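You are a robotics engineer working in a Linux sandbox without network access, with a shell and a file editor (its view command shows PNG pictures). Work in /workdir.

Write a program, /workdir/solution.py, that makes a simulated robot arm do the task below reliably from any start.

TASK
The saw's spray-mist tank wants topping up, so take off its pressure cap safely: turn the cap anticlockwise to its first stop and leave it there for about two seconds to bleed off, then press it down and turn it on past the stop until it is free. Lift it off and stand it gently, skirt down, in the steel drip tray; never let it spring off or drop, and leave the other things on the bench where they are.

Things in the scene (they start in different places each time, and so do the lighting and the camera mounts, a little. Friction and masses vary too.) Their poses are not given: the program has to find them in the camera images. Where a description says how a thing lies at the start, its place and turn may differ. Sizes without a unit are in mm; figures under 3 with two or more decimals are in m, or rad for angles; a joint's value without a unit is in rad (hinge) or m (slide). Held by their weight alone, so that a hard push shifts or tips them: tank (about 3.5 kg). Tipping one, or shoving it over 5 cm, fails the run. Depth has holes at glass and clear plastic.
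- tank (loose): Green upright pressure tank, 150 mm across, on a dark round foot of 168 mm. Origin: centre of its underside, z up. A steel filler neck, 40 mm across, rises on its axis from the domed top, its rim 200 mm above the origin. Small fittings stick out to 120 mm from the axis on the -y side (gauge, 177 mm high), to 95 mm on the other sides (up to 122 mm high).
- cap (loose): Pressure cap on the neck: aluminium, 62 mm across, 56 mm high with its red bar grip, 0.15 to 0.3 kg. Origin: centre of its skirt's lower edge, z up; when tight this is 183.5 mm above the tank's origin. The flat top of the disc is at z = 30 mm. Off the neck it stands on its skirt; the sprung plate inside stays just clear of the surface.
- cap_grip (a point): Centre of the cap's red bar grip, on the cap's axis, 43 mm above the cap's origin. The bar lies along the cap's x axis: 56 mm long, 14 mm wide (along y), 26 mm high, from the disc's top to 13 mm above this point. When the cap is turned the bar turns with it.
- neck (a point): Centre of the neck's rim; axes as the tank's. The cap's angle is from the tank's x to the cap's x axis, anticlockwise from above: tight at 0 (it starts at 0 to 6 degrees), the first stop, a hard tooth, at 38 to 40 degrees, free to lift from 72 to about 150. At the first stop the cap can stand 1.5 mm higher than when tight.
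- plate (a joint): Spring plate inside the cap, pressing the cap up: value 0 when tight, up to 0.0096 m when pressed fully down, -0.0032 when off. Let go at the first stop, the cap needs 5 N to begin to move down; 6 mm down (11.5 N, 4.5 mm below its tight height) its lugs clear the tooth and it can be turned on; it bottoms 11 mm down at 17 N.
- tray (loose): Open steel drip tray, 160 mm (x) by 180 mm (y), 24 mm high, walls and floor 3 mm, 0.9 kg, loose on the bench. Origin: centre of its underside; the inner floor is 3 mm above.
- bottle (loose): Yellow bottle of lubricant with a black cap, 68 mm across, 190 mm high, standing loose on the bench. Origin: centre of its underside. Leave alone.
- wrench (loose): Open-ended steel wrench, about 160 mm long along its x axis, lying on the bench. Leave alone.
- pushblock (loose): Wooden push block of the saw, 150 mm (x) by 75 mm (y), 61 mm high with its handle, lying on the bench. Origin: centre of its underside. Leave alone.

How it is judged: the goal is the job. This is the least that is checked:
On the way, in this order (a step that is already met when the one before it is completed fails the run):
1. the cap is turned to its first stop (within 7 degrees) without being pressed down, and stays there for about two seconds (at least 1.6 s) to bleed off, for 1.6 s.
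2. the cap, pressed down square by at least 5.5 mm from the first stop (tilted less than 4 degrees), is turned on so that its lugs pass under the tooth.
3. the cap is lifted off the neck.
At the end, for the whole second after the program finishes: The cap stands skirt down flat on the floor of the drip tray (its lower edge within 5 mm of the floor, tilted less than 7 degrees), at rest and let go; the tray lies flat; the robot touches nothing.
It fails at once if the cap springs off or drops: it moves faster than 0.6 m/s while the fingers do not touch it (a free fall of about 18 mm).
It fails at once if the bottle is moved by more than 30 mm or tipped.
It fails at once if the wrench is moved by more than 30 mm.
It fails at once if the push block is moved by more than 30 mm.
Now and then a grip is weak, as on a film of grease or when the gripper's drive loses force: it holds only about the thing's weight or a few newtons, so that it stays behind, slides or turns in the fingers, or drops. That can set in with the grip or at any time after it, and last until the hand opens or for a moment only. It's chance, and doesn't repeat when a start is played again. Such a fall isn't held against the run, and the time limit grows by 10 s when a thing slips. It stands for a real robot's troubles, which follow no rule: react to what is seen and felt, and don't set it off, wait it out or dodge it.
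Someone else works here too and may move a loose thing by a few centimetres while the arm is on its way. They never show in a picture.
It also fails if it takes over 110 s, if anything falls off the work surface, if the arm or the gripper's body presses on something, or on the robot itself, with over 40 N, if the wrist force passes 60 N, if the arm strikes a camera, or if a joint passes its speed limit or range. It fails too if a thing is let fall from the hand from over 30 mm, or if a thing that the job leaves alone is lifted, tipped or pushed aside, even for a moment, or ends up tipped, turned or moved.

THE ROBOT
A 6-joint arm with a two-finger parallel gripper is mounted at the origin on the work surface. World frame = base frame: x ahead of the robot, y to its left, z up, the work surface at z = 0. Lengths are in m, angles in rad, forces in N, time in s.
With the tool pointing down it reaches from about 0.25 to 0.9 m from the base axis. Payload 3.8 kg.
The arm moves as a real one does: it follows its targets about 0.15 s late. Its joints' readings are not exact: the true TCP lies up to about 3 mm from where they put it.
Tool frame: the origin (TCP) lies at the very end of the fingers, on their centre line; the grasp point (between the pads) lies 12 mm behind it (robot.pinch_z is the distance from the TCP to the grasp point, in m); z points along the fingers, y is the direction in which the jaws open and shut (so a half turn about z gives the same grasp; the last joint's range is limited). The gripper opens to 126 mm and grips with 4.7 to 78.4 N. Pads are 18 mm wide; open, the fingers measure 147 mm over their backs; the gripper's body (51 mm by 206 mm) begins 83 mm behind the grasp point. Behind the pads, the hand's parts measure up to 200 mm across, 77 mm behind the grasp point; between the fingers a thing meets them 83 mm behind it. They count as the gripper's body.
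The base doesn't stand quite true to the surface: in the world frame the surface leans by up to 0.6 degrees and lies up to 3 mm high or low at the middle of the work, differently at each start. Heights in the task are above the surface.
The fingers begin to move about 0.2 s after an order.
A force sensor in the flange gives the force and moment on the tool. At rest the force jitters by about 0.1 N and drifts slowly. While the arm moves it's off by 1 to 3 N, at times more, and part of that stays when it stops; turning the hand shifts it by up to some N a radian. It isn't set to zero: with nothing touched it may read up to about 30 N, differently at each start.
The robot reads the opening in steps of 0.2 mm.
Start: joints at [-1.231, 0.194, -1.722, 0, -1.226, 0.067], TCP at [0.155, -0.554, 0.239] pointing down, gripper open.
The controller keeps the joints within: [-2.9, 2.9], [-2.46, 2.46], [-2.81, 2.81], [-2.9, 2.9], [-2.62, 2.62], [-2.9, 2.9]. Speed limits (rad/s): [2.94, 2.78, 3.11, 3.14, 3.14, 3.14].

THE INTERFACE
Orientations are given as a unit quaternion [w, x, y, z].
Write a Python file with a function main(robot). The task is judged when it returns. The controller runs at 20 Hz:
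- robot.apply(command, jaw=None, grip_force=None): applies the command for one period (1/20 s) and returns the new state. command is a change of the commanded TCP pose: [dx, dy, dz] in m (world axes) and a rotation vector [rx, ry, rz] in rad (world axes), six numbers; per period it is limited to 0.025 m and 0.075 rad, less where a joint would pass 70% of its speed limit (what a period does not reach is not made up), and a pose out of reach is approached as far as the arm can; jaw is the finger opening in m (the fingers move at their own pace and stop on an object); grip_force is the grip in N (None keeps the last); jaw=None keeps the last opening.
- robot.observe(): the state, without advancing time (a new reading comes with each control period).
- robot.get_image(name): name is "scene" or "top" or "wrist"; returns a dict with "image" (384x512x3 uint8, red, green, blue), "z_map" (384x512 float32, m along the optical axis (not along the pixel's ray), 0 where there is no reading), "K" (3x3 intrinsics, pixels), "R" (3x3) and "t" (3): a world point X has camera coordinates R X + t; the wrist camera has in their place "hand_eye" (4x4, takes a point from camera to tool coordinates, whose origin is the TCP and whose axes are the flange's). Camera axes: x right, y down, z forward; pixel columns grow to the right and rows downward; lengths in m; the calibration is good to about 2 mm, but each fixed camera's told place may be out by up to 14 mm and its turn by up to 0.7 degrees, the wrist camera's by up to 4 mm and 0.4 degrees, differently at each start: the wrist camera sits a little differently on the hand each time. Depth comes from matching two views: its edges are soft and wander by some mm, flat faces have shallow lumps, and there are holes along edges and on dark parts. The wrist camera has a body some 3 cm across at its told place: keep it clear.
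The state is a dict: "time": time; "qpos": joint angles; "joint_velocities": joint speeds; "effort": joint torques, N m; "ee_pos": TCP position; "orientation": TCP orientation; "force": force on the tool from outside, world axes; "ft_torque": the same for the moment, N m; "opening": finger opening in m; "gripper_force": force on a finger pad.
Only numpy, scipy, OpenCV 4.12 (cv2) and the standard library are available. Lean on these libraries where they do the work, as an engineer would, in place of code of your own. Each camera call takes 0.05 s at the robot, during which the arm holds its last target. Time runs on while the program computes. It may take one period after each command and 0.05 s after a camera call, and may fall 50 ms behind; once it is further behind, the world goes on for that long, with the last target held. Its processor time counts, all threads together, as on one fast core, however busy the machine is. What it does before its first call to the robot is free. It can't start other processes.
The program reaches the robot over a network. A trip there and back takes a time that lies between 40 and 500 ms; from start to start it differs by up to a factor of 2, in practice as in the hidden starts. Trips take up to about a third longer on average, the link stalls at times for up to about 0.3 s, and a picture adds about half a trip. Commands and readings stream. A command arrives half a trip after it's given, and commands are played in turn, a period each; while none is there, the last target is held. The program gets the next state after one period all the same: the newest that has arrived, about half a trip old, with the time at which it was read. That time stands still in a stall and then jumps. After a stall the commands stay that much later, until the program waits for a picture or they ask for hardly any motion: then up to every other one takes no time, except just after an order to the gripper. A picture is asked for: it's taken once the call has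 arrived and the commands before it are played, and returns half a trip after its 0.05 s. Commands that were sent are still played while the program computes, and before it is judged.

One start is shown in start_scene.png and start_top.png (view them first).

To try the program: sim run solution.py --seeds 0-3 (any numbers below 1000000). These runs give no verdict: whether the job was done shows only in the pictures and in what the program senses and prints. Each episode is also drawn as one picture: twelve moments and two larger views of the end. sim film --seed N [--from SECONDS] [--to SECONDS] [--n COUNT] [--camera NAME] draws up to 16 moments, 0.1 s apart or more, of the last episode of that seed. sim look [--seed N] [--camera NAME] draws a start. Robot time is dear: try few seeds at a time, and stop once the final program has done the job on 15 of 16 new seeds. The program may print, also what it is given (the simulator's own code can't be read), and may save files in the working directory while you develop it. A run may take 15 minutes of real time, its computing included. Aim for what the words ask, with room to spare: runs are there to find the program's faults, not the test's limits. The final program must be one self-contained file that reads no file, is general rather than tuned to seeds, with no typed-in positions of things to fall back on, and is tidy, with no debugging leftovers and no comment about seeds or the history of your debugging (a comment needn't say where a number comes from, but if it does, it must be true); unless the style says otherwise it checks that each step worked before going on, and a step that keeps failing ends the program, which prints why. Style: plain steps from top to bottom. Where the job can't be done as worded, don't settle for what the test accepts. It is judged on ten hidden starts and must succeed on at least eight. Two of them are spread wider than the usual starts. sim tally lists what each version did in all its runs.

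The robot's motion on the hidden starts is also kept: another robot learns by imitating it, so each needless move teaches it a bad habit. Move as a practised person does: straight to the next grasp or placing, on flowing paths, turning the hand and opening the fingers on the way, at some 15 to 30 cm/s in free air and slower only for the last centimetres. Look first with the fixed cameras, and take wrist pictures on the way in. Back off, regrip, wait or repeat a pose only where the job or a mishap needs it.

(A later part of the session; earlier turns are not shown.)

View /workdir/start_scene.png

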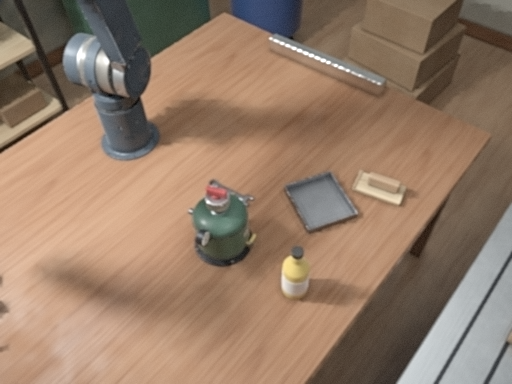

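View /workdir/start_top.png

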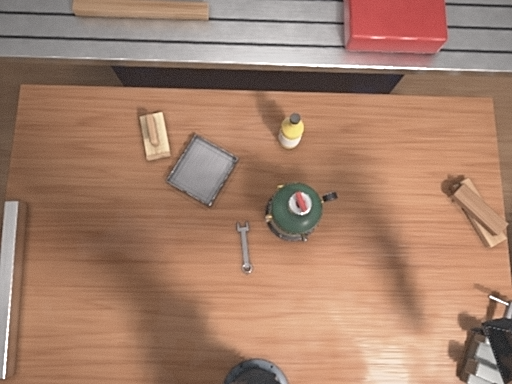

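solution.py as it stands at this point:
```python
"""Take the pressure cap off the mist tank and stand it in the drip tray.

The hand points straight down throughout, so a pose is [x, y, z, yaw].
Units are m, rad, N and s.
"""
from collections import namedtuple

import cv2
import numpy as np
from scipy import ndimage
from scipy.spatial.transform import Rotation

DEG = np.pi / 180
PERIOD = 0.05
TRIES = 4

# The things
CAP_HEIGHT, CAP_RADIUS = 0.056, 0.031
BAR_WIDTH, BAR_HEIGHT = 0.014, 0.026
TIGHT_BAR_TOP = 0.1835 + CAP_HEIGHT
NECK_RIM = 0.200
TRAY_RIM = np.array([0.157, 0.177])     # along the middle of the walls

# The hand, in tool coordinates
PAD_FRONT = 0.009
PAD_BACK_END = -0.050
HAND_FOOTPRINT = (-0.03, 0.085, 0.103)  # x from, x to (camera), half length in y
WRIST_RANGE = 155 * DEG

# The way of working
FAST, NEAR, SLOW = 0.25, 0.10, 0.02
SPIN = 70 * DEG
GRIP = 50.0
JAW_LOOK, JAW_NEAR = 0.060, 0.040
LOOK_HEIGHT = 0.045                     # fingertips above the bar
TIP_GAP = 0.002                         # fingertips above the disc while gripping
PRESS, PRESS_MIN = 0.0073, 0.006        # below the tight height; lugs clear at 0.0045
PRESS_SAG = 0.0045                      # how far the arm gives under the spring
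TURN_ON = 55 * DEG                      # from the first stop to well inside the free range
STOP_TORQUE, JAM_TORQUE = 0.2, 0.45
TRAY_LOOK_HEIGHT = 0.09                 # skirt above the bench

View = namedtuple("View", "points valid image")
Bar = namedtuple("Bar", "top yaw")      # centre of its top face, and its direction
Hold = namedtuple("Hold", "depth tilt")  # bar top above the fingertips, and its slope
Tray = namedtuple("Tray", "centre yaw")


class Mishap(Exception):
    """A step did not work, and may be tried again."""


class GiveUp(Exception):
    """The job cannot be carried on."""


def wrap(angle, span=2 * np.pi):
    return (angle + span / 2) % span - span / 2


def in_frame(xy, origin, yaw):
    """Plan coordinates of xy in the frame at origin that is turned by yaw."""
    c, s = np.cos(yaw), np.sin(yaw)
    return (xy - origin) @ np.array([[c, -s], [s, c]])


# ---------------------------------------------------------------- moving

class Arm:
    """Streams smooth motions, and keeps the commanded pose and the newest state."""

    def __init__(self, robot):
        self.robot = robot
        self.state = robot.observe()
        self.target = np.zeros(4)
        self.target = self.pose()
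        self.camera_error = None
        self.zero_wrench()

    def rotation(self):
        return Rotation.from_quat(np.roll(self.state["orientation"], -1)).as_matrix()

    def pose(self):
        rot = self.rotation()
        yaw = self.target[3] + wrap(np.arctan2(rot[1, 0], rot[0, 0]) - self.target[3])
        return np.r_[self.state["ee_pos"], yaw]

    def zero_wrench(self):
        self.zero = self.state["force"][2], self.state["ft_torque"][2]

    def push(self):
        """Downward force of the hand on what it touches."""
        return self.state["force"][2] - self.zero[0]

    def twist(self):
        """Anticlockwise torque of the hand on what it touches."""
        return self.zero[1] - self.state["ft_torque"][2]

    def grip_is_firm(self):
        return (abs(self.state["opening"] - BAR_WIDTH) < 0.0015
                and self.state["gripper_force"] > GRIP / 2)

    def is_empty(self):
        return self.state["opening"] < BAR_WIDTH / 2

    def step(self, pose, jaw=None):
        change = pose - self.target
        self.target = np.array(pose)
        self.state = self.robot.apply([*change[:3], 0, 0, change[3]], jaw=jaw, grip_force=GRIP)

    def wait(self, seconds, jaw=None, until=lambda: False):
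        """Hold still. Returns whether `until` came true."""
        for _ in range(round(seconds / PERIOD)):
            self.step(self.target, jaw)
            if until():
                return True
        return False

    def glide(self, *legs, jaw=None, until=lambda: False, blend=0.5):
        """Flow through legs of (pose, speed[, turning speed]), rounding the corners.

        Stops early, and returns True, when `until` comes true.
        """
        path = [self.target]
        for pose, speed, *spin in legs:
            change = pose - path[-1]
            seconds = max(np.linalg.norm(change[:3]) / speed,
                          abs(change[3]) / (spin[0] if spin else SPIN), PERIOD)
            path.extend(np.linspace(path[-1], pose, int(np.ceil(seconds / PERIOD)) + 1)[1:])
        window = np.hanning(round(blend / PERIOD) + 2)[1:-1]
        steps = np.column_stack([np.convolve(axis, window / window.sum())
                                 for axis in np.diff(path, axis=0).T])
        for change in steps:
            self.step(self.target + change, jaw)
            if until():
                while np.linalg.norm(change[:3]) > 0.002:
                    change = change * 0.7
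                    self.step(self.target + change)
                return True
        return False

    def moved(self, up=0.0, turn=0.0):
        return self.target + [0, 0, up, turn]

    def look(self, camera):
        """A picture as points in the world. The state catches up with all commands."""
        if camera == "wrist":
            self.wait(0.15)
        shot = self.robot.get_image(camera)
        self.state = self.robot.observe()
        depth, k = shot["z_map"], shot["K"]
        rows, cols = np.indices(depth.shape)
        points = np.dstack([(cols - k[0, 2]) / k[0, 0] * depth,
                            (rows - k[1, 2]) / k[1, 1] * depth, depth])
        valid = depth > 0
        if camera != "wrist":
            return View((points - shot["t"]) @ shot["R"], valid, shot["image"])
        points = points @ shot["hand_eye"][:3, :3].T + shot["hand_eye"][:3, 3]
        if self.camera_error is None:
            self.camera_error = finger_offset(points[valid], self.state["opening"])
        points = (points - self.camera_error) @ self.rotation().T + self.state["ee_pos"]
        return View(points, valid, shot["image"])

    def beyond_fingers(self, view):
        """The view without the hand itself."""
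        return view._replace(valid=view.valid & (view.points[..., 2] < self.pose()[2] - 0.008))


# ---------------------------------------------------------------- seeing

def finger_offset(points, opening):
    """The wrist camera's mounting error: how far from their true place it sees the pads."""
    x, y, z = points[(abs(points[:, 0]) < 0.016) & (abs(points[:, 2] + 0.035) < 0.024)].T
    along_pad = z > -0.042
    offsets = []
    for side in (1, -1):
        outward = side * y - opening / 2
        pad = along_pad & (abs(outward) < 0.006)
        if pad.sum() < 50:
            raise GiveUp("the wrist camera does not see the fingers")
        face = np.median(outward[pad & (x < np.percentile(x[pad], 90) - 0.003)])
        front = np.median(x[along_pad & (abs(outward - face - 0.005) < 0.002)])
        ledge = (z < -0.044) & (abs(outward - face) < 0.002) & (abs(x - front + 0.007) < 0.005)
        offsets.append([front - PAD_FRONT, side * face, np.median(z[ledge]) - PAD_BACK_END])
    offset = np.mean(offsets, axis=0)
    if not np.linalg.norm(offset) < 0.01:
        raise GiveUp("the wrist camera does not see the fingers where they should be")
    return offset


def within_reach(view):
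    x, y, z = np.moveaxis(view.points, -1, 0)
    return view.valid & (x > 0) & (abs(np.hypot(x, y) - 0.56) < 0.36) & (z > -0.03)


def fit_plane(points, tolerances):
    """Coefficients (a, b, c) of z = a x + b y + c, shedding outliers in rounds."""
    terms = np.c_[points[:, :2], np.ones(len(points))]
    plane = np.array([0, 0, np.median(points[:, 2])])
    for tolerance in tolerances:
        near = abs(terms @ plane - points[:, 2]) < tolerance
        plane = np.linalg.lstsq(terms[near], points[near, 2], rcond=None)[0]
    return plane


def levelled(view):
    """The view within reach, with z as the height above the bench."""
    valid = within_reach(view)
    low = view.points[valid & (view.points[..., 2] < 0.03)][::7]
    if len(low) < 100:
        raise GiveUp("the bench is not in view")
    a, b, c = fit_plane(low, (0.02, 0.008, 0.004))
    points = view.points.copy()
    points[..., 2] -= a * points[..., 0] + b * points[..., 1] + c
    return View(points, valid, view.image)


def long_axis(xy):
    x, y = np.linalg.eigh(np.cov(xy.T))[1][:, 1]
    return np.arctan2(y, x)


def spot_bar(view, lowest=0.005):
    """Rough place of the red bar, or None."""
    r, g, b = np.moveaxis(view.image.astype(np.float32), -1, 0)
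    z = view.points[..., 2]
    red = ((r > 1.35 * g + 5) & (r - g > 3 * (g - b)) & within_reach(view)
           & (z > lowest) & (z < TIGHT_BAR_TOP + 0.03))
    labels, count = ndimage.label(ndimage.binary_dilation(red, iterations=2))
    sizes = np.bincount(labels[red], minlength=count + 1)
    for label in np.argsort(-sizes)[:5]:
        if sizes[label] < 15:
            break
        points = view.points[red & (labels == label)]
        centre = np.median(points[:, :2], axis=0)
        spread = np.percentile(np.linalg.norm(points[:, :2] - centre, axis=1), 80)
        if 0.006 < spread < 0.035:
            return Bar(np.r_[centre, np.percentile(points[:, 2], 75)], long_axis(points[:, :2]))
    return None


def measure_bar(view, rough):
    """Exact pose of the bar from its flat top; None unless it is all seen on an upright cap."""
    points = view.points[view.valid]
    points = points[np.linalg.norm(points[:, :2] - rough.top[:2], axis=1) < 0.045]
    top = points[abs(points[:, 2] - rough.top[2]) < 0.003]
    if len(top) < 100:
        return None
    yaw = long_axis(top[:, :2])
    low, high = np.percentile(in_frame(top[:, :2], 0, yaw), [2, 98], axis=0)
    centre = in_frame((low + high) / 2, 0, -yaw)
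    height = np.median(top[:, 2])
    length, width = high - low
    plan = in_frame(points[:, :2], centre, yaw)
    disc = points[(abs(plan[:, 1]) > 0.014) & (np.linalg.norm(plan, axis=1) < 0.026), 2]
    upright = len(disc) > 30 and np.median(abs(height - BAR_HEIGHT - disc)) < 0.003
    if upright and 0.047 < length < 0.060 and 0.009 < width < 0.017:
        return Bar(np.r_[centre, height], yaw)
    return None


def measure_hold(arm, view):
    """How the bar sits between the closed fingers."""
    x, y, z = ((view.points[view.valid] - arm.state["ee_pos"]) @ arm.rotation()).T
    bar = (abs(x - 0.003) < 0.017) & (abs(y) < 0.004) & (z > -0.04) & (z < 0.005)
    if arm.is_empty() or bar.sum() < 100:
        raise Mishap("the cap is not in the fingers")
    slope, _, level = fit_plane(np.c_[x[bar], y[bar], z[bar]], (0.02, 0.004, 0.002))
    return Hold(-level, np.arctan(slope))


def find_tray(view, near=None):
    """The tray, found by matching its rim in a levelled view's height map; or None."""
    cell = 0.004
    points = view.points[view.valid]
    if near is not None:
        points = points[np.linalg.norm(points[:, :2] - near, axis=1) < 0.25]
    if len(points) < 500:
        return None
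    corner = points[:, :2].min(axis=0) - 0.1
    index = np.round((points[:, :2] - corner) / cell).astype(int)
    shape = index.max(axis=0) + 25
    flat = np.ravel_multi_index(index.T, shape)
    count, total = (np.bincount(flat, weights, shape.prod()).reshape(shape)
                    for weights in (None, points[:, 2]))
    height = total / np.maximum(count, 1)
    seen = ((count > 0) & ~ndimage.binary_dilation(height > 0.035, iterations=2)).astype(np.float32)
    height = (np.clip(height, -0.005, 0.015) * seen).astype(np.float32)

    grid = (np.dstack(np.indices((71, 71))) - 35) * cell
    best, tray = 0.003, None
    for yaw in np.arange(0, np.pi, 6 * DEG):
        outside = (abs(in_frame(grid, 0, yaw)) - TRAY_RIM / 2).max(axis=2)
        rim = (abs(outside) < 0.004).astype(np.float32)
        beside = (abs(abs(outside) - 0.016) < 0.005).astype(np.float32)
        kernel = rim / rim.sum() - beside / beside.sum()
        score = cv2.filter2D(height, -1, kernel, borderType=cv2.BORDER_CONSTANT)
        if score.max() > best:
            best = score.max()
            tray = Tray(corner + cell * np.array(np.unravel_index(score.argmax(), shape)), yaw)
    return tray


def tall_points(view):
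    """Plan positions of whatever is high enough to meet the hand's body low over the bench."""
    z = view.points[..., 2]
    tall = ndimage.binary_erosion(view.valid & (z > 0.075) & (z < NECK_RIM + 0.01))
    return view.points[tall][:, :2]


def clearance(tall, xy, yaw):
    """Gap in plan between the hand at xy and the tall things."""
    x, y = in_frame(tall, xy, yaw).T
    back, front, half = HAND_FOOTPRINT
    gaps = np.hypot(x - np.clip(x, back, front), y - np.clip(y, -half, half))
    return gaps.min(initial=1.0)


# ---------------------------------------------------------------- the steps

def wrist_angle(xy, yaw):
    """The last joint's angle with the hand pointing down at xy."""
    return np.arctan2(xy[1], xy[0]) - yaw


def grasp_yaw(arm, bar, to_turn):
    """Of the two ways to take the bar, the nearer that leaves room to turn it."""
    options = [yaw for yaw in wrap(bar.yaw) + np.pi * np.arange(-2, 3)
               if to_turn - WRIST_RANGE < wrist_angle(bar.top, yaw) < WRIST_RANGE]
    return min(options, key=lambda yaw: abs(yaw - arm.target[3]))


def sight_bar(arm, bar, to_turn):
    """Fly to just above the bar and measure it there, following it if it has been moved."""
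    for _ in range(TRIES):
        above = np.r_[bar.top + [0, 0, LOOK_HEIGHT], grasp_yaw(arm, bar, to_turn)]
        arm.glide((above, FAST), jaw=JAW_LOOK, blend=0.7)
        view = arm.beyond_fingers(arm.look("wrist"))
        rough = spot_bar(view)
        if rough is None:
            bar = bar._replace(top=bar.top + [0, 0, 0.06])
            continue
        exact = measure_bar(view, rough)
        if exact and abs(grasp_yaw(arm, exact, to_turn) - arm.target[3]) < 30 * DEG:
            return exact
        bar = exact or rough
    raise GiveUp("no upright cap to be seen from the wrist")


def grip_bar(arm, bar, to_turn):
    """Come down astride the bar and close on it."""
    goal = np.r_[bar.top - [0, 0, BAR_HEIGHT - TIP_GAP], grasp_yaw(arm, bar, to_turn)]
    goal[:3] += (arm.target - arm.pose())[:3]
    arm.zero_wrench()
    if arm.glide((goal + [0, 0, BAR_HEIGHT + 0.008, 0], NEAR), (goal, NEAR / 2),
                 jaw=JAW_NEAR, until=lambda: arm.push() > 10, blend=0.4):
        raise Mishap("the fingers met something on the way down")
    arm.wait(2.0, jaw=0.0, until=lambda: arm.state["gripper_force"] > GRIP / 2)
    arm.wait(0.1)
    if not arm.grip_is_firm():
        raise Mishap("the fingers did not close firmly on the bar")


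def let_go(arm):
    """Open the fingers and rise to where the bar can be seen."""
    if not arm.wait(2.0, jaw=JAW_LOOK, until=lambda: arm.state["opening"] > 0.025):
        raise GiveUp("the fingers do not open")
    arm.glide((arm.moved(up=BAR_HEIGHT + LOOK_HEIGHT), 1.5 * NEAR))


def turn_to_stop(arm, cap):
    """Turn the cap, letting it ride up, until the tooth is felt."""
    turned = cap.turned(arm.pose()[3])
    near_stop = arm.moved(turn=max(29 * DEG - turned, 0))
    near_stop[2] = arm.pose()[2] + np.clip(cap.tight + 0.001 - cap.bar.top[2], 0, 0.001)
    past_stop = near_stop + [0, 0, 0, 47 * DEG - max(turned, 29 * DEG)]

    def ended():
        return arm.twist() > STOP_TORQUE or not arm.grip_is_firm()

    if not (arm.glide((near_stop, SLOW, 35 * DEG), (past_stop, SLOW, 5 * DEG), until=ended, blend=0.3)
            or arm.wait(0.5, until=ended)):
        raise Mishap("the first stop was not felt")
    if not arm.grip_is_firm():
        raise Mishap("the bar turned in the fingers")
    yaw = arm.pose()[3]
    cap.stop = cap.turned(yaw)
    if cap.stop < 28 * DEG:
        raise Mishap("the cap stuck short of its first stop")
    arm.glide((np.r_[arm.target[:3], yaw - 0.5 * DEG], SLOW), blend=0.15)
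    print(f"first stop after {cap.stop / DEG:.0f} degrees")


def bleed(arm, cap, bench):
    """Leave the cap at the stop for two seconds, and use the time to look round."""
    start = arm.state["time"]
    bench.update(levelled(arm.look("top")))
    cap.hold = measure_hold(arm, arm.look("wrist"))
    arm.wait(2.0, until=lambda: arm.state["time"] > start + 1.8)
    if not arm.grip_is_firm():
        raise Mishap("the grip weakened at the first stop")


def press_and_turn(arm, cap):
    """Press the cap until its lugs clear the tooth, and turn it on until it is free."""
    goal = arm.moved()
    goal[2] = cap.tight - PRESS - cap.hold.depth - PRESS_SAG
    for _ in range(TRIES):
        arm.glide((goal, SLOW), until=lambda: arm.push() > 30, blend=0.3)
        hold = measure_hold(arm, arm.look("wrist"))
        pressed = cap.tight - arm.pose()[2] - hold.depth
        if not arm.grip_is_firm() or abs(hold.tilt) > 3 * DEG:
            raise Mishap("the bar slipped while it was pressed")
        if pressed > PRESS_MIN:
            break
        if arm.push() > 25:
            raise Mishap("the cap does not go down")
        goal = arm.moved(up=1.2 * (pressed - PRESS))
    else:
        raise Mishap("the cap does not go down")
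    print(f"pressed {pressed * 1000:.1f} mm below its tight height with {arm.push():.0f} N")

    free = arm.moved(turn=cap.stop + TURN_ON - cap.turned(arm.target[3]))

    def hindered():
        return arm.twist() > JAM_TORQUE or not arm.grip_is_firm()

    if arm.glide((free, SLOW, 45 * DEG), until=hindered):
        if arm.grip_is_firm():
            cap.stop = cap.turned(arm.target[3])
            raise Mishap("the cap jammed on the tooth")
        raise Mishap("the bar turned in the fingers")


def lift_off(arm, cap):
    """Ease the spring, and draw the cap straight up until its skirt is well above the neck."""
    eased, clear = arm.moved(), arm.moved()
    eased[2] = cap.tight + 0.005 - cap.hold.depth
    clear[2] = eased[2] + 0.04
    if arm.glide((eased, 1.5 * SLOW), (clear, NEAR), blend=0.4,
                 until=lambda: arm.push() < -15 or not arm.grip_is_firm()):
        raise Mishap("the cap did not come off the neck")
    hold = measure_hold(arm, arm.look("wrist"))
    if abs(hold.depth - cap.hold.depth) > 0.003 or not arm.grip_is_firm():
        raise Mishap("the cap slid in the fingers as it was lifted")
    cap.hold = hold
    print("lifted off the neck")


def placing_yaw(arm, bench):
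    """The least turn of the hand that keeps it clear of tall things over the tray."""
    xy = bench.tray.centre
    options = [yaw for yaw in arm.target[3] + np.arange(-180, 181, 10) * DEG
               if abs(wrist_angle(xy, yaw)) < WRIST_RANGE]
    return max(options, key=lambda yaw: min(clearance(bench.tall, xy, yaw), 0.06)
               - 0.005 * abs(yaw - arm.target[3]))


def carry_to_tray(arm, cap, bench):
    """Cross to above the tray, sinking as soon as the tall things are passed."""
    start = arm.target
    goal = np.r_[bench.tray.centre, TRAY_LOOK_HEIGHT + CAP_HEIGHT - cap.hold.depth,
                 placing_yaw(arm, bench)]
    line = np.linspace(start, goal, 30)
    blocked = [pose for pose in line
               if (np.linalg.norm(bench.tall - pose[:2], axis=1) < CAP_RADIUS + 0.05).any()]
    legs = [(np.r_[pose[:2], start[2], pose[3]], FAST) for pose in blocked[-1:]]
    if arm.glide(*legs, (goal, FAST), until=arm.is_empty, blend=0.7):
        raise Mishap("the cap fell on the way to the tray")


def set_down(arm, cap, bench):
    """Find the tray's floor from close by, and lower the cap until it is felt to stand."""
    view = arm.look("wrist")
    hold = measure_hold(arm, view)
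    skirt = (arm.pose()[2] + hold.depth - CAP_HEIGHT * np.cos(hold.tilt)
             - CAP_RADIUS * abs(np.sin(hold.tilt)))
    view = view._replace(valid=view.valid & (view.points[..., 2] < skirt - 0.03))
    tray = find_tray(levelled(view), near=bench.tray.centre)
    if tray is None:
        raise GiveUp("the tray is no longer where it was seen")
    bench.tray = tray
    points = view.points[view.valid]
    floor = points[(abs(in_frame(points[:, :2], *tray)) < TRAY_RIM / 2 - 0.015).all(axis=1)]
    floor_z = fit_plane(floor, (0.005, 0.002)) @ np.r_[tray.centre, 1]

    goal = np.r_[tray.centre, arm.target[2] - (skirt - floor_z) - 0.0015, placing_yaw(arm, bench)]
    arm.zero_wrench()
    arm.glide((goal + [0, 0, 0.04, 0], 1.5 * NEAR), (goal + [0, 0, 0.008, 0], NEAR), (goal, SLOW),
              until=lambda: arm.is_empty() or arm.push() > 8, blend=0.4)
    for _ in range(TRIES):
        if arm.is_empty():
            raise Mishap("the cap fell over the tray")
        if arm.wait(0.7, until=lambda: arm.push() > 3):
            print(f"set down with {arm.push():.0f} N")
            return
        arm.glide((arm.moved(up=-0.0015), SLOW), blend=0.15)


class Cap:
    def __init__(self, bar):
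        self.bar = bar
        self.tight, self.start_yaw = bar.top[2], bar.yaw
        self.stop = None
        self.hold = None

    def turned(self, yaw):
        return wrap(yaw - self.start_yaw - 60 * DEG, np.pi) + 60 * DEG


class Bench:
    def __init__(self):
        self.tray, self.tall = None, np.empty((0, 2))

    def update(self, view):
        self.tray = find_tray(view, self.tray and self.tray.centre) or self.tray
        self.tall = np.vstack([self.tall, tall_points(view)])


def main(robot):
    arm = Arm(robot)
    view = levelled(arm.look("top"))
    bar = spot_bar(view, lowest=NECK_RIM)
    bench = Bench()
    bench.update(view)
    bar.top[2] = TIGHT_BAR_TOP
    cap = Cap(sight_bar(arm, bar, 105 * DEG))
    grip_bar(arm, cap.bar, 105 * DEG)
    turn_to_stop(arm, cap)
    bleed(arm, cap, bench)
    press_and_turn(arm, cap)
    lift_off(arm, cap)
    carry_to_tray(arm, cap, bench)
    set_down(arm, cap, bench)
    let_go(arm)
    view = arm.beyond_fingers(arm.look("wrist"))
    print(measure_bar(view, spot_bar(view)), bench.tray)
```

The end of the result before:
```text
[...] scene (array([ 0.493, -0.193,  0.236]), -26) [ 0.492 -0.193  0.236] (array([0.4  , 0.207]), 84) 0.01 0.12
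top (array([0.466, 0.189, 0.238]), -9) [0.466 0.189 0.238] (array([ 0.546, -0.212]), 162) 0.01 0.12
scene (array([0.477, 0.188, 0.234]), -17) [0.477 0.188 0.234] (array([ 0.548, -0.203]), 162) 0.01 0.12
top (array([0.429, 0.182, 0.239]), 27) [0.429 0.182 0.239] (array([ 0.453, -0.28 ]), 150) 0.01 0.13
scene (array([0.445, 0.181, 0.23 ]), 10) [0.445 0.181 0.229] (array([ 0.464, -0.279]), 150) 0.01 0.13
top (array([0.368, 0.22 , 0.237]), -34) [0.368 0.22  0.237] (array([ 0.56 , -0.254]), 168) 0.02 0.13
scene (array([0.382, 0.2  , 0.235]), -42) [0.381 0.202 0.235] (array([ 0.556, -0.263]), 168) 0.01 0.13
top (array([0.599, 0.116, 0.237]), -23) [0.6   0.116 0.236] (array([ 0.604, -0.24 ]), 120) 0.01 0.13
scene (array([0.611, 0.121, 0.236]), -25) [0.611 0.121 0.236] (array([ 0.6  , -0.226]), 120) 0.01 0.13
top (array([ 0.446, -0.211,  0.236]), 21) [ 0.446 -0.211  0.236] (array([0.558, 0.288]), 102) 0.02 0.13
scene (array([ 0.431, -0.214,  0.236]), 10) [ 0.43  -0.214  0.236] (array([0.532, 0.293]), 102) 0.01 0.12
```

```bash
cd /workdir; mkdir -p logs; cat > mk.sh <<'E'
#!/bin/bash
# builds dev.py = solution.py + logging wrapper
cp solution.py dev.py; cat wrap.py $1 >> dev.py
E
chmod +x mk.sh; cat > wrap.py <<'E'

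import pickle, os, traceback
_main=main
_cur=['']
HOOK=[None]
class _R:
    def __init__(s,r): s.r=r; s.log=[]; s.pics=[]; s.c=np.zeros(4); s.pinch_z=r.pinch_z
    def observe(s): return s.r.observe()
    def apply(s,c,jaw=None,grip_force=None):
        if HOOK[0]: jaw,grip_force=HOOK[0](s,jaw,grip_force)
        st=s.r.apply(c,jaw=jaw,grip_force=grip_force); s.c=s.c+np.r_[c[:3],c[5]]; s.log.append((_cur[0],s.c,st)); return st
    def get_image(s,n):
        v=s.r.get_image(n); s.pics.append((_cur[0],n,v,s.r.observe())); return v
def _w(n):
    f=globals()[n]
    def g(*a,**k):
        if n not in('finger_offset','measure_hold','measure_bar'): _cur[0]=n; print('  [%.1f] %s'%(_r[0].observe()['time'],n))
        o=f(*a,**k)
        if n=='finger_offset': print('   mount',(o*1e3).round(2))
        if n=='measure_hold': print('   hold %.2f %.1f'%(o[0]*1e3,o[1]/DEG))
        if n=='measure_bar': print('   bar',o and ((o[0]*1e3).round(1),round(o[1]/DEG,1)),(a[1].top*1e3).round(1))
        return o
    globals()[n]=g
for _n in 'finger_offset measure_hold measure_bar sight_bar grip_bar let_go turn_to_stop bleed press_and_turn lift_off carry_to_tray set_down'.split(): _w(_n)
_r=[None]
def main(robot):
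    r=_r[0]=_R(robot)
    try: _main(r)
    except Exception: print(traceback.format_exc())
    k=len(os.listdir('logs')); print('log',k)
    pickle.dump((r.log,r.pics),open('logs/%03d.pkl'%k,'wb'))
E
cat > pl.py <<'E'
import pickle,sys,numpy as np,cv2
from scipy.spatial.transform import Rotation as Ro
o=[]
for k in sys.argv[1:]:
    log,pics=pickle.load(open('logs/%03d.pkl'%int(k),'rb'))
    t=np.array([s['time'] for _,_,s in log]);g=lambda k:np.array([s[k] for _,_,s in log])
    i0=[i for i,l in enumerate(log) if l[0]=='grip_bar'][0]
    F=g('force')-g('force')[i0];T=g('ft_torque')-g('ft_torque')[i0];P=g('ee_pos')
    R=Ro.from_quat(g('orientation'),scalar_first=True).as_matrix();yaw=np.degrees(np.unwrap(np.arctan2(R[:,1,0],R[:,0,0])))
    i1=[i for i,l in enumerate(log) if l[0]=='turn_to_stop'][0]
    W=1900;im=np.full((480,W,3),255,'u1');X=(t/t[-1]*(W-10)).astype(int)
    for v in range(-20,41,5):
        y=320-v*8;cv2.line(im,(0,y),(W,y),(225,)*3 if v else (120,)*3);cv2.putText(im,str(v),(0,y),0,.4,(0,0,0))
    for s in range(int(t[-1])+1):cv2.putText(im,str(s),(int(s/t[-1]*(W-10)),475),0,.4,(0,0,0))
    for i in range(1,len(log)):
        if log[i][0]!=log[i-1][0]:cv2.line(im,(X[i],0),(X[i],480),(180,)*3);cv2.putText(im,log[i][0][:9],(X[i],12),0,.45,(0,0,0))
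    for j,(n,y,c) in enumerate([('Fz',F[:,2],(255,0,0)),('Fx',F[:,0],(230,200,150)),('Fy',F[:,1],(150,220,150)),('-Tz*40',-T[:,2]*40,(0,0,255)),('z mm',(P[:,2]-P[i1,2])*1e3,(0,0,0)),('yaw/4',(yaw-yaw[i1])/4,(0,140,255)),('open',g('opening')*1e3,(200,0,200)),('grip/2',g('gripper_force')/2,(0,130,0))]):
        cv2.polylines(im,[np.c_[X,(320-y*8).clip(-5,485)].astype('i4')],False,c,1,cv2.LINE_AA);cv2.putText(im,n,(30,40+15*j),0,.45,c)
    o.append(im)
cv2.imwrite('d.png',np.vstack(o))
E
./mk.sh; sim run dev.py --seeds 1-3; python3 pl.py 0 1 2
```

View /workdir/d.png

```text
seed 1: ran (26.53 s, 0.4 s of it while the program computed)
  peaks (forces smoothed over 0.04 s; joint_speed as a share of its limit): {'wrist_N': 27.14, 'joint_speed': 0.31}
  printed:
      [0.5] sight_bar
       mount [-1.01 -1.16  0.02]
       bar (array([ 605.1, -232.9,  240. ]), np.float64(-142.4)) [ 603.  -231.8  240.3]
      [4.0] grip_bar
      [6.2] turn_to_stop
    first stop after 37 degrees
      [9.4] bleed
       hold 25.11 0.1
      [11.3] press_and_turn
       hold 25.20 -0.0
       hold 25.23 -0.2
    pressed 7.3 mm below its tight height with 14 N
      [15.5] lift_off
       hold 25.21 -0.1
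    lifted off the neck
      [17.5] carry_to_tray
      [20.7] set_down
       hold 25.21 -0.1
    set down with 4 N
      [23.0] let_go
       bar (array([529.4, 335.7,  60.6]), np.float64(130.8)) [529.7 334.9  61. ]
    Bar(top=array([0.52936171, 0.33574957, 0.06058978]), yaw=np.float64(2.2821798008497525)) Tray(centre=array([0.53822008, 0.3456955 ]), yaw=np.float64(0.7330382858376184))
    log 1
seed 2: ran (27.82 s, 0.39 s of it while the program computed)
  peaks (forces smoothed over 0.04 s; joint_speed as a share of its limit): {'wrist_N': 20.28, 'joint_speed': 0.25}; upsets: ['tray was moved 19 mm at 21.7 s']
  printed:
      [0.4] sight_bar
       mount [-2.24  2.24  1.01]
       bar (array([529.4, 292.5, 242.1]), np.float64(149.6)) [530.1 292.  242.3]
      [5.4] grip_bar
      [7.5] turn_to_stop
    first stop after 37 degrees
      [10.6] bleed
       hold 24.09 0.3
      [12.5] press_and_turn
       hold 24.11 0.4
       hold 24.15 0.5
    pressed 7.3 mm below its tight height with 14 N
      [16.8] lift_off
       hold 24.09 0.2
    lifted off the neck
      [19.2] carry_to_tray
      [22.0] set_down
       hold 24.12 0.2
    set down with 22 N
      [24.3] let_go
       bar (array([ 513.7, -211.1,   57.9]), np.float64(61.4)) [ 513.8 -211.4   58.2]
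    Bar(top=array([ 0.51365395, -0.21109991,  0.05786554]), yaw=np.float64(1.0714078700039285)) Tray(centre=array([ 0.51361021, -0.2107514 ]), yaw=np.float64(0.10471975511965978))
    log 2
seed 3: ran (26.24 s, 0.38 s of it while the program computed)
  peaks (forces smoothed over 0.04 s; joint_speed as a share of its limit): {'wrist_N': 20.71, 'joint_speed': 0.25}; upsets: ['tray was moved 25 mm at 19.6 s']
  printed:
      [0.5] sight_bar
       mount [0.33 1.56 0.37]
       bar (array([ 518.4, -265.7,  237.8]), np.float64(-170.7)) [ 518.8 -266.   238. ]
      [3.5] grip_bar
      [5.7] turn_to_stop
    first stop after 37 degrees
      [8.8] bleed
       hold 24.35 -0.5
      [10.7] press_and_turn
       hold 24.35 -0.2
       hold 24.39 -0.4
    pressed 7.4 mm below its tight height with 13 N
      [15.2] lift_off
       hold 24.35 -0.7
    lifted off the neck
      [17.4] carry_to_tray
      [20.4] set_down
       hold 24.35 -0.9
    set down with 8 N
      [22.8] let_go
       bar (array([491.9, 328.9,  58.5]), np.float64(101.5)) [491.8 330.2  58.9]
    Bar(top=array([0.49186147, 0.32891106, 0.0585351 ]), yaw=np.float64(1.7718483258533857)) Tray(centre=array([0.491588  , 0.33030371]), yaw=np.float64(1.0471975511965979))
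    log 0
seed 1 drawn, picture: /workdir/pics/film_19_1.png
seed 2 drawn, picture: /workdir/pics/film_19_2.png
seed 3 drawn, picture: /workdir/pics/film_19_3.png
3 run
```

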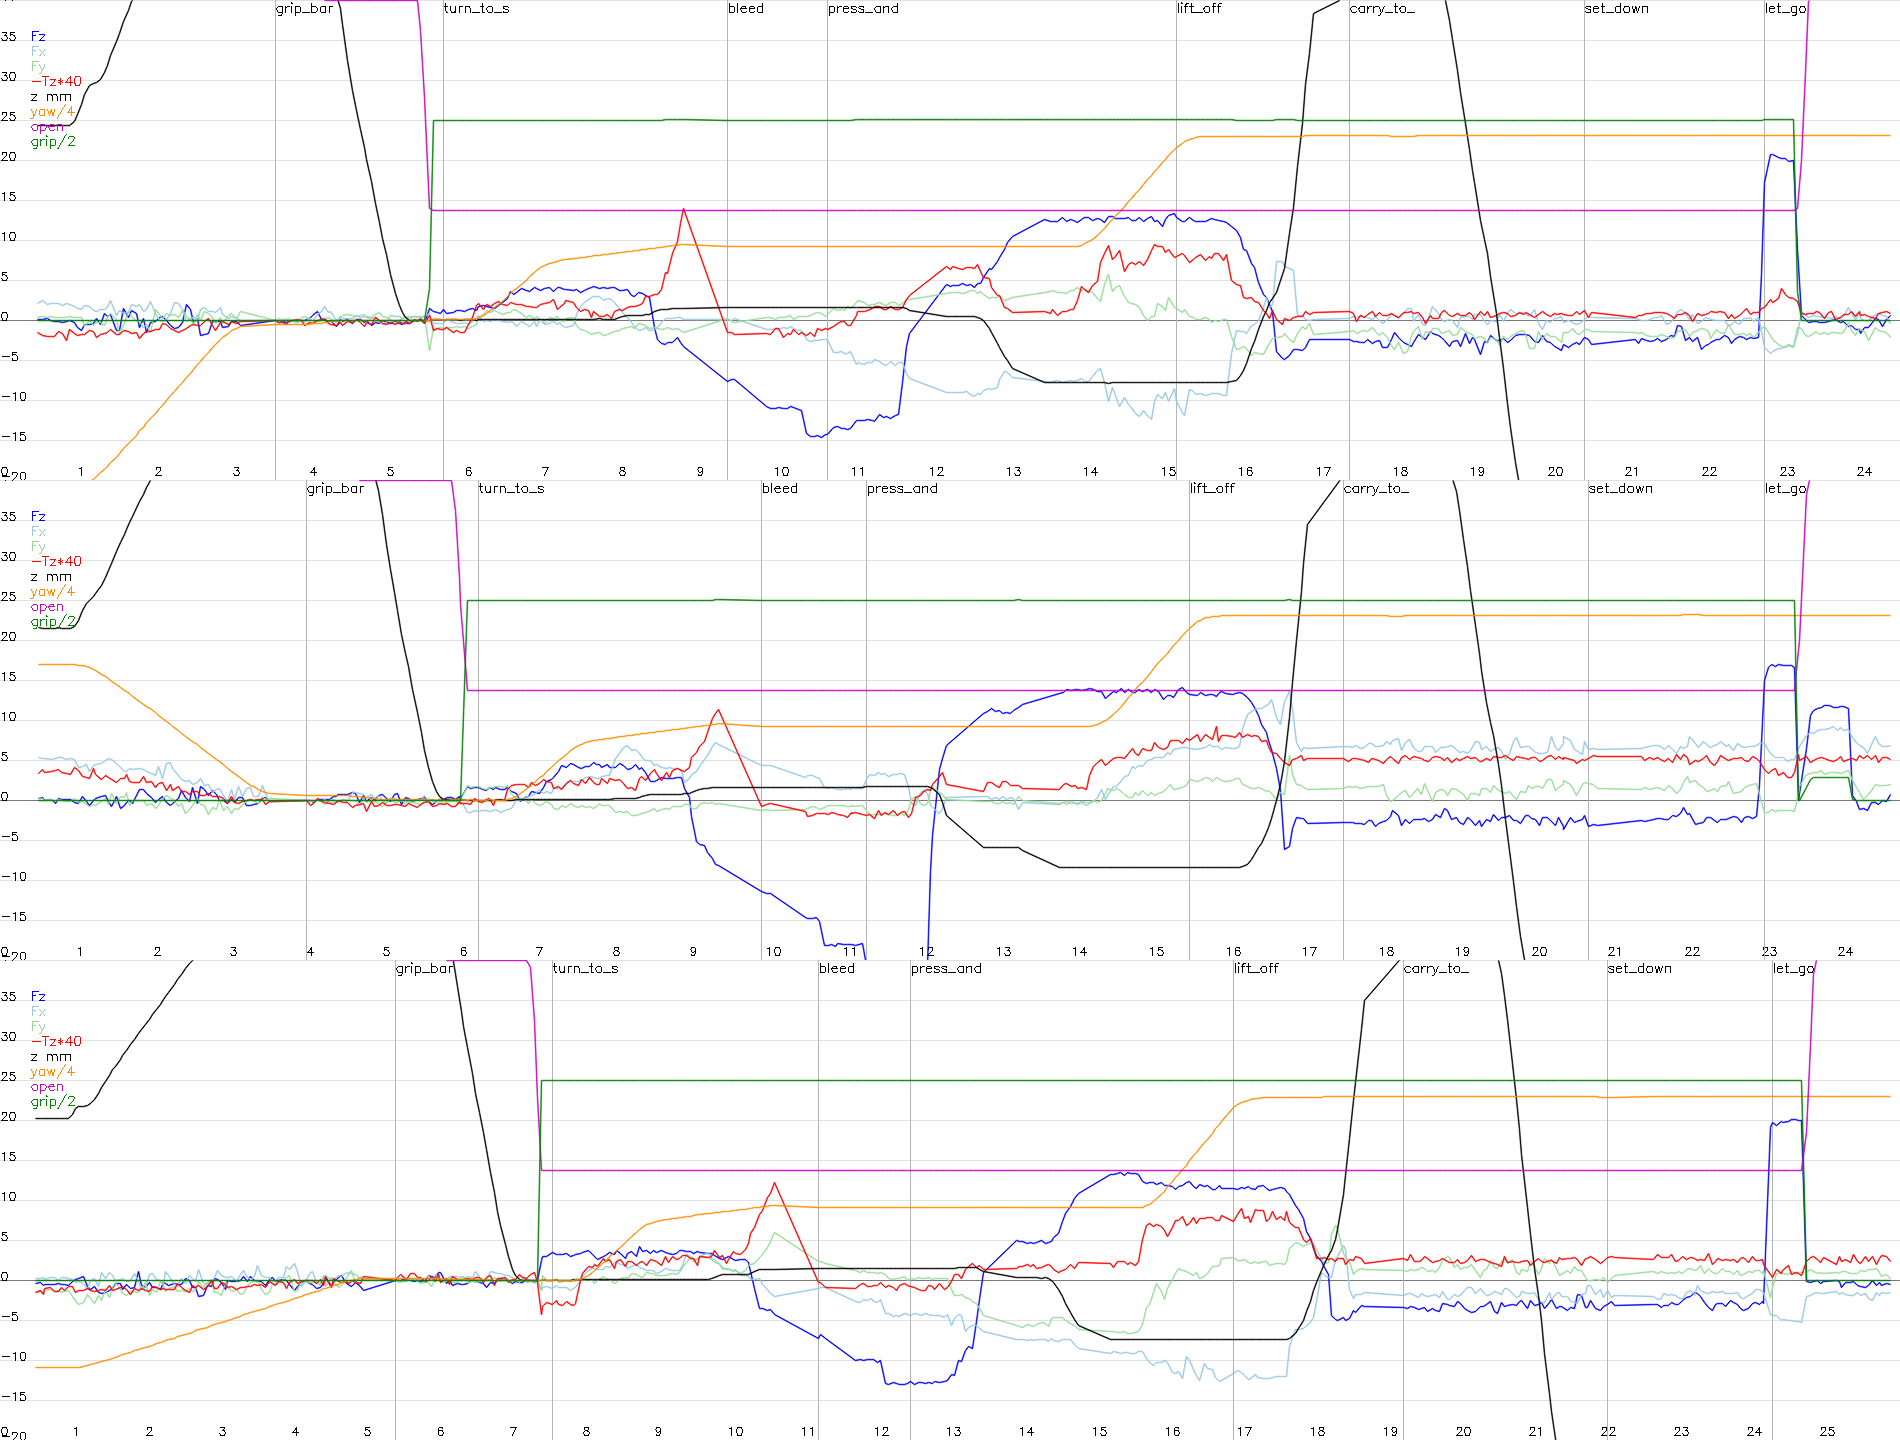

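```bash
cd /workdir; cat > v7.py <<'E'
import pickle,sys,numpy as np
np.set_printoptions(precision=1,suppress=True,linewidth=200)
for k in sys.argv[2:]:
    log,pics=pickle.load(open('logs/%03d.pkl'%int(k),'rb'))
    p0=log[0][2]['ee_pos']; i1=[i for i,l in enumerate(log) if l[0]=='turn_to_stop'][0]; z=log[i1][2]['ee_pos'];f0=log[i1-20][2]['force']
    print('LOG',k)
    if 'a' in sys.argv[1]:
      for n,c,s in [l for l in log if l[0] in('turn_to_stop','bleed','press_and_turn')][::5]:
        print(n[:5],'%.2f'%s['time'],(c[:3]+p0-z)*1e3,(s['ee_pos']-z)*1e3,s['force']-f0,s['effort'][1:3])
    if 'b' in sys.argv[1]:
      i2=[i for i,l in enumerate(log) if l[0]=='let_go'][0]
      for n,c,s in log[i2-14:i2+8]: print(n[:5],'%.2f'%s['time'],round((c[2]+p0[2])*1e3,1),(s['ee_pos'][2]*1e3).round(2),s['force']-f0)
      s=[p for p in pics if p[0]=='set_down'][0][3]; c=[l for l in log if l[0]=='set_down'][2][1]; print('sag at look',(s['ee_pos']-c[:3]-p0)*1e3)
E
python3 v7.py ab 0 1; python3 v7.py b 2
```

```text
LOG 0
turn_ 5.73 [-0.2  0.  -0.5] [0. 0. 0.] [-0.7 -1.5  1.5] [-10.6  12.3]
turn_ 6.01 [-0.2  0.  -0.1] [0. 0. 0.] [-0.6 -1.3  1.1] [-10.5  11.6]
turn_ 6.25 [-0.2  0.   0.5] [0. 0. 0.] [-0.6  0.2  1.9] [-11.9  11.8]
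turn_ 6.49 [-0.2  0.   1.1] [0. 0. 0.] [-0.5  0.2  2.3] [-14.6  13.2]
turn_ 6.74 [-0.2  0.   1.5] [0. 0. 0.] [-0.5  0.4  4. ] [-17.5  14.9]
turn_ 6.99 [-0.2  0.   1.5] [0. 0. 0.] [-0.3 -0.4  3.8] [-20.   16.2]
turn_ 7.23 [-0.2  0.   1.5] [0. 0. 0.] [-0.6 -0.6  4.1] [-26.2  19.3]
turn_ 7.51 [-0.2  0.   1.5] [-0.1  0.1  0.1] [ 1.3 -1.6  3.5] [-36.5  24.3]
turn_ 7.75 [-0.2  0.   1.5] [-0.6  0.3  0.1] [ 2.6 -2.   4. ] [-45.7  28.3]
turn_ 8.01 [-0.2  0.   1.5] [-1.   0.5  0.3] [ 1.1 -1.7  3.8] [-55.4  30.6]
turn_ 8.26 [-0.2  0.   1.5] [-1.   0.5  0.6] [-1.6 -0.9  3.6] [-64.9  31.9]
turn_ 8.50 [-0.2  0.   1.5] [-0.9  0.4  1.1] [-1.2 -1.5 -2.3] [-64.   33.3]
turn_ 8.76 [-0.2  0.   1.5] [-0.8  0.4  1.4] [ 0.  -1.5 -2.1] [-65.3  35. ]
bleed 9.50 [-0.2  0.   1.5] [-0.8  0.4  1.5] [-0.1 -0.7 -7.3] [-67.7  38.7]
bleed 10.12 [-0.2  0.   1.5] [-0.8  0.4  1.5] [ -1.2  -0.2 -11. ] [-70.5  40.8]
bleed 10.37 [-0.2  0.   1.5] [-0.7  0.4  1.5] [ -1.6  -0.  -11.2] [-71.7  41.8]
bleed 10.62 [-0.2  0.   1.5] [-0.7  0.4  1.6] [ -2.7   0.4 -14.6] [-73.2  41.8]
press 10.88 [-0.2  0.   0.1] [-0.6  0.3  1.6] [ -4.3   0.8 -13.5] [-74.6  42.7]
press 11.08 [-0.2  0.  -4.6] [-0.5  0.3  1.6] [ -5.7   1.9 -12.5] [-73.  42.]
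press 11.37 [-0.2  0.  -9.3] [ 1.6 -0.7  1.6] [ -5.5   1.8 -11.7] [-51.7  31. ]
press 11.62 [ -0.2   0.  -11.7] [ 4.2 -1.8  1.6] [ -5.6   1.4 -11.7] [-28.3  18.9]
press 12.29 [ -0.2   0.  -12. ] [ 5.2 -2.2  0.5] [-9.3  3.   4.3] [-9.2 15.8]
press 12.54 [ -0.2   0.  -16.1] [ 5.2 -2.2  0.5] [-9.6  3.2  4.5] [-8.2 15.6]
press 12.79 [ -0.2   0.  -20.8] [ 5.8 -2.5 -1.1] [-8.9  2.2  6.6] [-4.8 14.1]
press 13.03 [ -0.2   0.  -21.5] [ 6.7 -2.9 -5.1] [-6.9  2.2  9.7] [-4.5 12. ]
press 13.68 [ -0.2   0.  -21.5] [ 6.8 -2.9 -7.8] [-7.9  2.9 12.4] [-3.5 11.6]
press 13.93 [ -0.2   0.  -21.5] [ 6.8 -2.9 -7.8] [-7.9  3.5 12.3] [-3.5 11.6]
press 14.18 [ -0.2   0.  -21.5] [ 7.2 -3.1 -7.8] [-6.7  2.2 12.7] [-3.5 11.6]
press 14.43 [ -0.2   0.  -21.5] [ 7.1 -3.  -7.9] [-9.7  3.5 12.8] [-3.5 11.6]
press 14.68 [ -0.2   0.  -21.5] [ 7.  -3.  -7.9] [-12.    1.4  12.6] [-3.5 11.6]
press 14.93 [ -0.2   0.  -21.5] [ 7.1 -3.1 -7.8] [-10.5  -0.1  12.4] [-3.5 11.5]
press 15.18 [ -0.2   0.  -21.5] [ 7.1 -3.1 -7.8] [-8.9  1.1 13.4] [-3.5 11.5]
set_d 22.12 39.5 70.58 [-0.3 -2.8 -2.7]
set_d 22.19 38.1 63.4 [-0.3 -1.7 -2.3]
set_d 22.23 37.0 59.56 [-0.3 -2.1 -2.3]
set_d 22.29 36.0 54.35 [-0.4 -2.1 -1.8]
set_d 22.34 35.1 50.16 [-1.  -1.  -2.1]
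set_d 22.38 34.2 47.01 [-0.8 -1.6 -2.9]
set_d 22.42 33.5 44.78 [-0.4 -2.2 -2.4]
set_d 22.48 33.0 41.24 [-0.8 -2.3 -1.9]
set_d 22.54 32.7 39.14 [-0.1 -2.1 -2.1]
set_d 22.58 32.6 38.08 [-0.1 -2.4 -2.4]
set_d 22.63 32.5 37.11 [ 0.  -2.2 -2.1]
set_d 22.68 32.5 36.4 [-0.5 -2.7 -2.3]
set_d 22.73 32.5 35.48 [ 0.1 -2.  -2.1]
set_d 22.77 32.5 35.06 [-1.7 -1.5  5.8]
let_g 22.81 32.5 34.88 [-3.8 -1.2 17.2]
let_g 22.89 32.5 34.84 [-4.5 -2.4 20.7]
let_g 22.92 32.5 34.83 [-4.2 -2.9 20.7]
let_g 22.99 32.5 34.83 [-3.9 -3.6 20.4]
let_g 23.02 32.5 34.82 [-3.9 -3.7 20.3]
let_g 23.08 32.5 34.82 [-3.6 -3.9 20.3]
let_g 23.12 32.5 34.82 [-3.4 -3.7 19.9]
let_g 23.19 32.5 34.82 [-3.6 -3.9 20. ]
sag at look [-0.1 -0.5  0.8]
LOG 1
turn_ 6.25 [-0.3  0.7 -1.2] [0. 0. 0.] [-1.3  1.5  2.1] [-16.6  12.8]
turn_ 6.47 [-0.3  0.7 -0.8] [-0.  0. -0.] [-1.   1.5  2.2] [-16.6  12.2]
turn_ 6.75 [-0.3  0.7 -0.1] [ 0. -0.  0.] [0.2 0.  1.4] [-17.9  12.5]
turn_ 6.99 [-0.3  0.7  0.5] [ 0. -0.  0.] [ 1.  -0.6  1.5] [-20.6  14.1]
turn_ 7.23 [-0.3  0.7  1. ] [ 0.1 -0.1  0.1] [ 1.6 -1.2  3.4] [-23.2  15.8]
turn_ 7.49 [-0.3  0.7  1. ] [ 0.1 -0.   0.1] [ 2.5 -0.8  5. ] [-25.8  17.4]
turn_ 7.75 [-0.3  0.7  1. ] [ 0.1 -0.1  0.1] [ 2.9 -1.3  5.2] [-32.2  21.1]
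turn_ 7.96 [-0.3  0.7  1. ] [ 0.1 -0.1  0.1] [ 3.2 -0.9  4.6] [-39.8  25.3]
turn_ 8.25 [-0.3  0.7  1. ] [-0.5  0.1  0.2] [ 6.4 -2.1  4.5] [-50.6  30.9]
turn_ 8.49 [-0.3  0.7  1. ] [-0.7  0.2  0.7] [ 5.1 -1.4  2.9] [-59.5  31.1]
turn_ 8.74 [-0.3  0.7  1. ] [-0.8  0.2  0.7] [ 4.2 -1.3  3.2] [-68.8  33.1]
turn_ 9.00 [-0.3  0.7  1. ] [-0.6  0.2  0.9] [ 2.8 -0.7  0.9] [-75.9  33.8]
turn_ 9.24 [-0.3  0.7  1. ] [-0.5  0.2  1.5] [ 5.6 -0.6 -6. ] [-75.7  35.2]
bleed 10.02 [-0.3  0.7  1. ] [-0.6  0.2  1.6] [  4.4  -1.4 -11.1] [-80.8  40.4]
bleed 10.67 [-0.3  0.7  1. ] [-0.6  0.2  1.6] [  3.   -1.1 -14.2] [-85.7  43.9]
bleed 10.92 [-0.3  0.7  1. ] [-0.5  0.2  1.6] [  1.5  -0.9 -17.7] [-87.9  44.4]
bleed 11.12 [-0.3  0.7  1. ] [-0.6  0.2  1.6] [  1.7  -0.9 -17.5] [-89.9  45.4]
press 11.42 [-0.3  0.7  0.2] [-0.6  0.2  1.7] [  3.2  -2.  -26.6] [-89.3  47. ]
press 11.67 [-0.3  0.7 -4.4] [-0.6  0.2  1.7] [  3.3  -2.1 -26.8] [-88.7  47.8]
press 11.90 [-0.3  0.7 -9.3] [-0.5  0.2  1.7] [ -0.3  -0.1 -24.3] [-70.3  38.5]
press 12.16 [ -0.3   0.7 -12.7] [ 2.9 -0.9  1.5] [-0.5  0.9 -8.4] [-26.4  19.6]
press 12.84 [ -0.3   0.7 -12.8] [ 3.4 -1.1 -5.9] [ 0.6 -0.4 11.4] [-10.3   9.9]
press 13.09 [ -0.3   0.7 -15.5] [ 3.4 -1.1 -5.9] [ 0.6 -0.4 11.4] [-10.2   9.9]
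press 13.35 [ -0.3   0.7 -15.8] [ 3.4 -1.1 -6.3] [-0.2 -0.2 12.5] [-5.   9.6]
press 14.04 [ -0.3   0.7 -15.8] [ 3.4 -1.1 -8.5] [-0.3 -0.5 14.4] [-8.2  9.1]
press 14.28 [ -0.3   0.7 -15.8] [ 3.5 -1.1 -8.4] [-0.1 -0.2 14.3] [-8.2  9.1]
press 14.54 [ -0.3   0.7 -15.8] [ 3.7 -1.2 -8.4] [ 1.8  1.  14.1] [-8.2  9.1]
press 14.79 [ -0.3   0.7 -15.8] [ 4.  -1.3 -8.4] [ 4.3  0.1 14. ] [-8.2  9.1]
press 15.04 [ -0.3   0.7 -15.8] [ 4.2 -1.4 -8.4] [ 5.2  0.7 14. ] [-8.2  9.1]
press 15.28 [ -0.3   0.7 -15.8] [ 4.3 -1.4 -8.4] [ 5.8  1.7 13.6] [-8.2  9.1]
set_d 22.33 39.7 69.88 [ 6.7  1.  -1.6]
set_d 22.39 38.3 64.13 [ 6.9  1.3 -2. ]
set_d 22.43 37.2 61.09 [ 7.1  0.8 -2.3]
set_d 22.48 36.2 56.75 [ 7.4  1.5 -1.8]
set_d 22.54 35.3 51.59 [ 6.8  1.6 -1.9]
set_d 22.57 34.4 49.29 [ 7.   2.2 -1.8]
set_d 22.64 33.7 45.24 [ 6.3  0.7 -1.5]
set_d 22.69 33.2 42.78 [ 7.2  0.8 -1.6]
set_d 22.74 32.9 40.85 [ 6.8  0.8 -2.2]
set_d 22.78 32.8 39.63 [ 6.7  1.4 -1.6]
set_d 22.84 32.7 38.3 [ 6.8  1.6 -1.5]
set_d 22.88 32.7 37.53 [ 6.8  1.8 -1.7]
set_d 22.94 32.7 36.55 [ 7.   1.9 -1.6]
set_d 22.98 32.7 35.91 [7.2 0.5 2.5]
let_g 23.04 32.7 35.67 [ 7.2 -1.7 15.5]
let_g 23.09 32.7 35.64 [ 6.4 -1.8 17.1]
let_g 23.14 32.7 35.63 [ 5.9 -1.4 17.5]
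let_g 23.18 32.7 35.63 [ 5.4 -1.6 17.3]
let_g 23.23 32.7 35.63 [ 5.5 -1.4 17.4]
let_g 23.29 32.7 35.63 [ 5.4 -1.5 17.3]
let_g 23.34 32.7 35.63 [ 4.9 -1.5 17.3]
let_g 23.39 32.7 35.62 [ 5.2 -1.5 17.4]
sag at look [ 0.3 -1.3  1.6]
LOG 2
set_d 23.68 37.5 61.72 [-1.8  1.6 -2.6]
set_d 23.71 36.4 58.69 [-2.   1.2 -3. ]
set_d 23.78 35.4 52.48 [-2.   1.3 -2.2]
set_d 23.82 34.5 49.58 [-2.1  0.8 -2.5]
set_d 23.88 33.6 46.01 [-1.9  1.3 -2.7]
set_d 23.93 32.9 43.74 [-2.5  0.8 -3.3]
set_d 23.97 32.4 41.75 [-2.7  0.8 -3.5]
set_d 24.03 32.1 39.19 [-2.3  1.2 -3.3]
set_d 24.08 32.0 37.76 [-2.   1.1 -2.7]
set_d 24.12 31.9 36.82 [-1.5  1.3 -2.6]
set_d 24.18 31.9 35.84 [-1.5  1.3 -2.7]
set_d 24.23 31.9 34.98 [-1.8  1.  -2.4]
set_d 24.24 31.9 34.7 [-1.9  1.3 -2.6]
set_d 24.33 31.9 34.03 [-4.7 -2.  19.3]
let_g 24.37 31.9 34.0 [-4.8 -0.8 20. ]
let_g 24.41 31.9 33.98 [-4.7  0.9 19.6]
let_g 24.48 31.9 33.98 [-5.4  1.1 20.1]
let_g 24.50 31.9 33.99 [-5.3  0.9 19.9]
let_g 24.58 31.9 33.98 [-5.4  0.9 20.1]
let_g 24.62 31.9 33.98 [-5.4  1.2 20.4]
let_g 24.68 31.9 33.98 [-5.6  1.  20.3]
let_g 24.72 31.9 33.98 [-5.5  1.1 20.2]
sag at look [-0.1  0.5  0.7]
```

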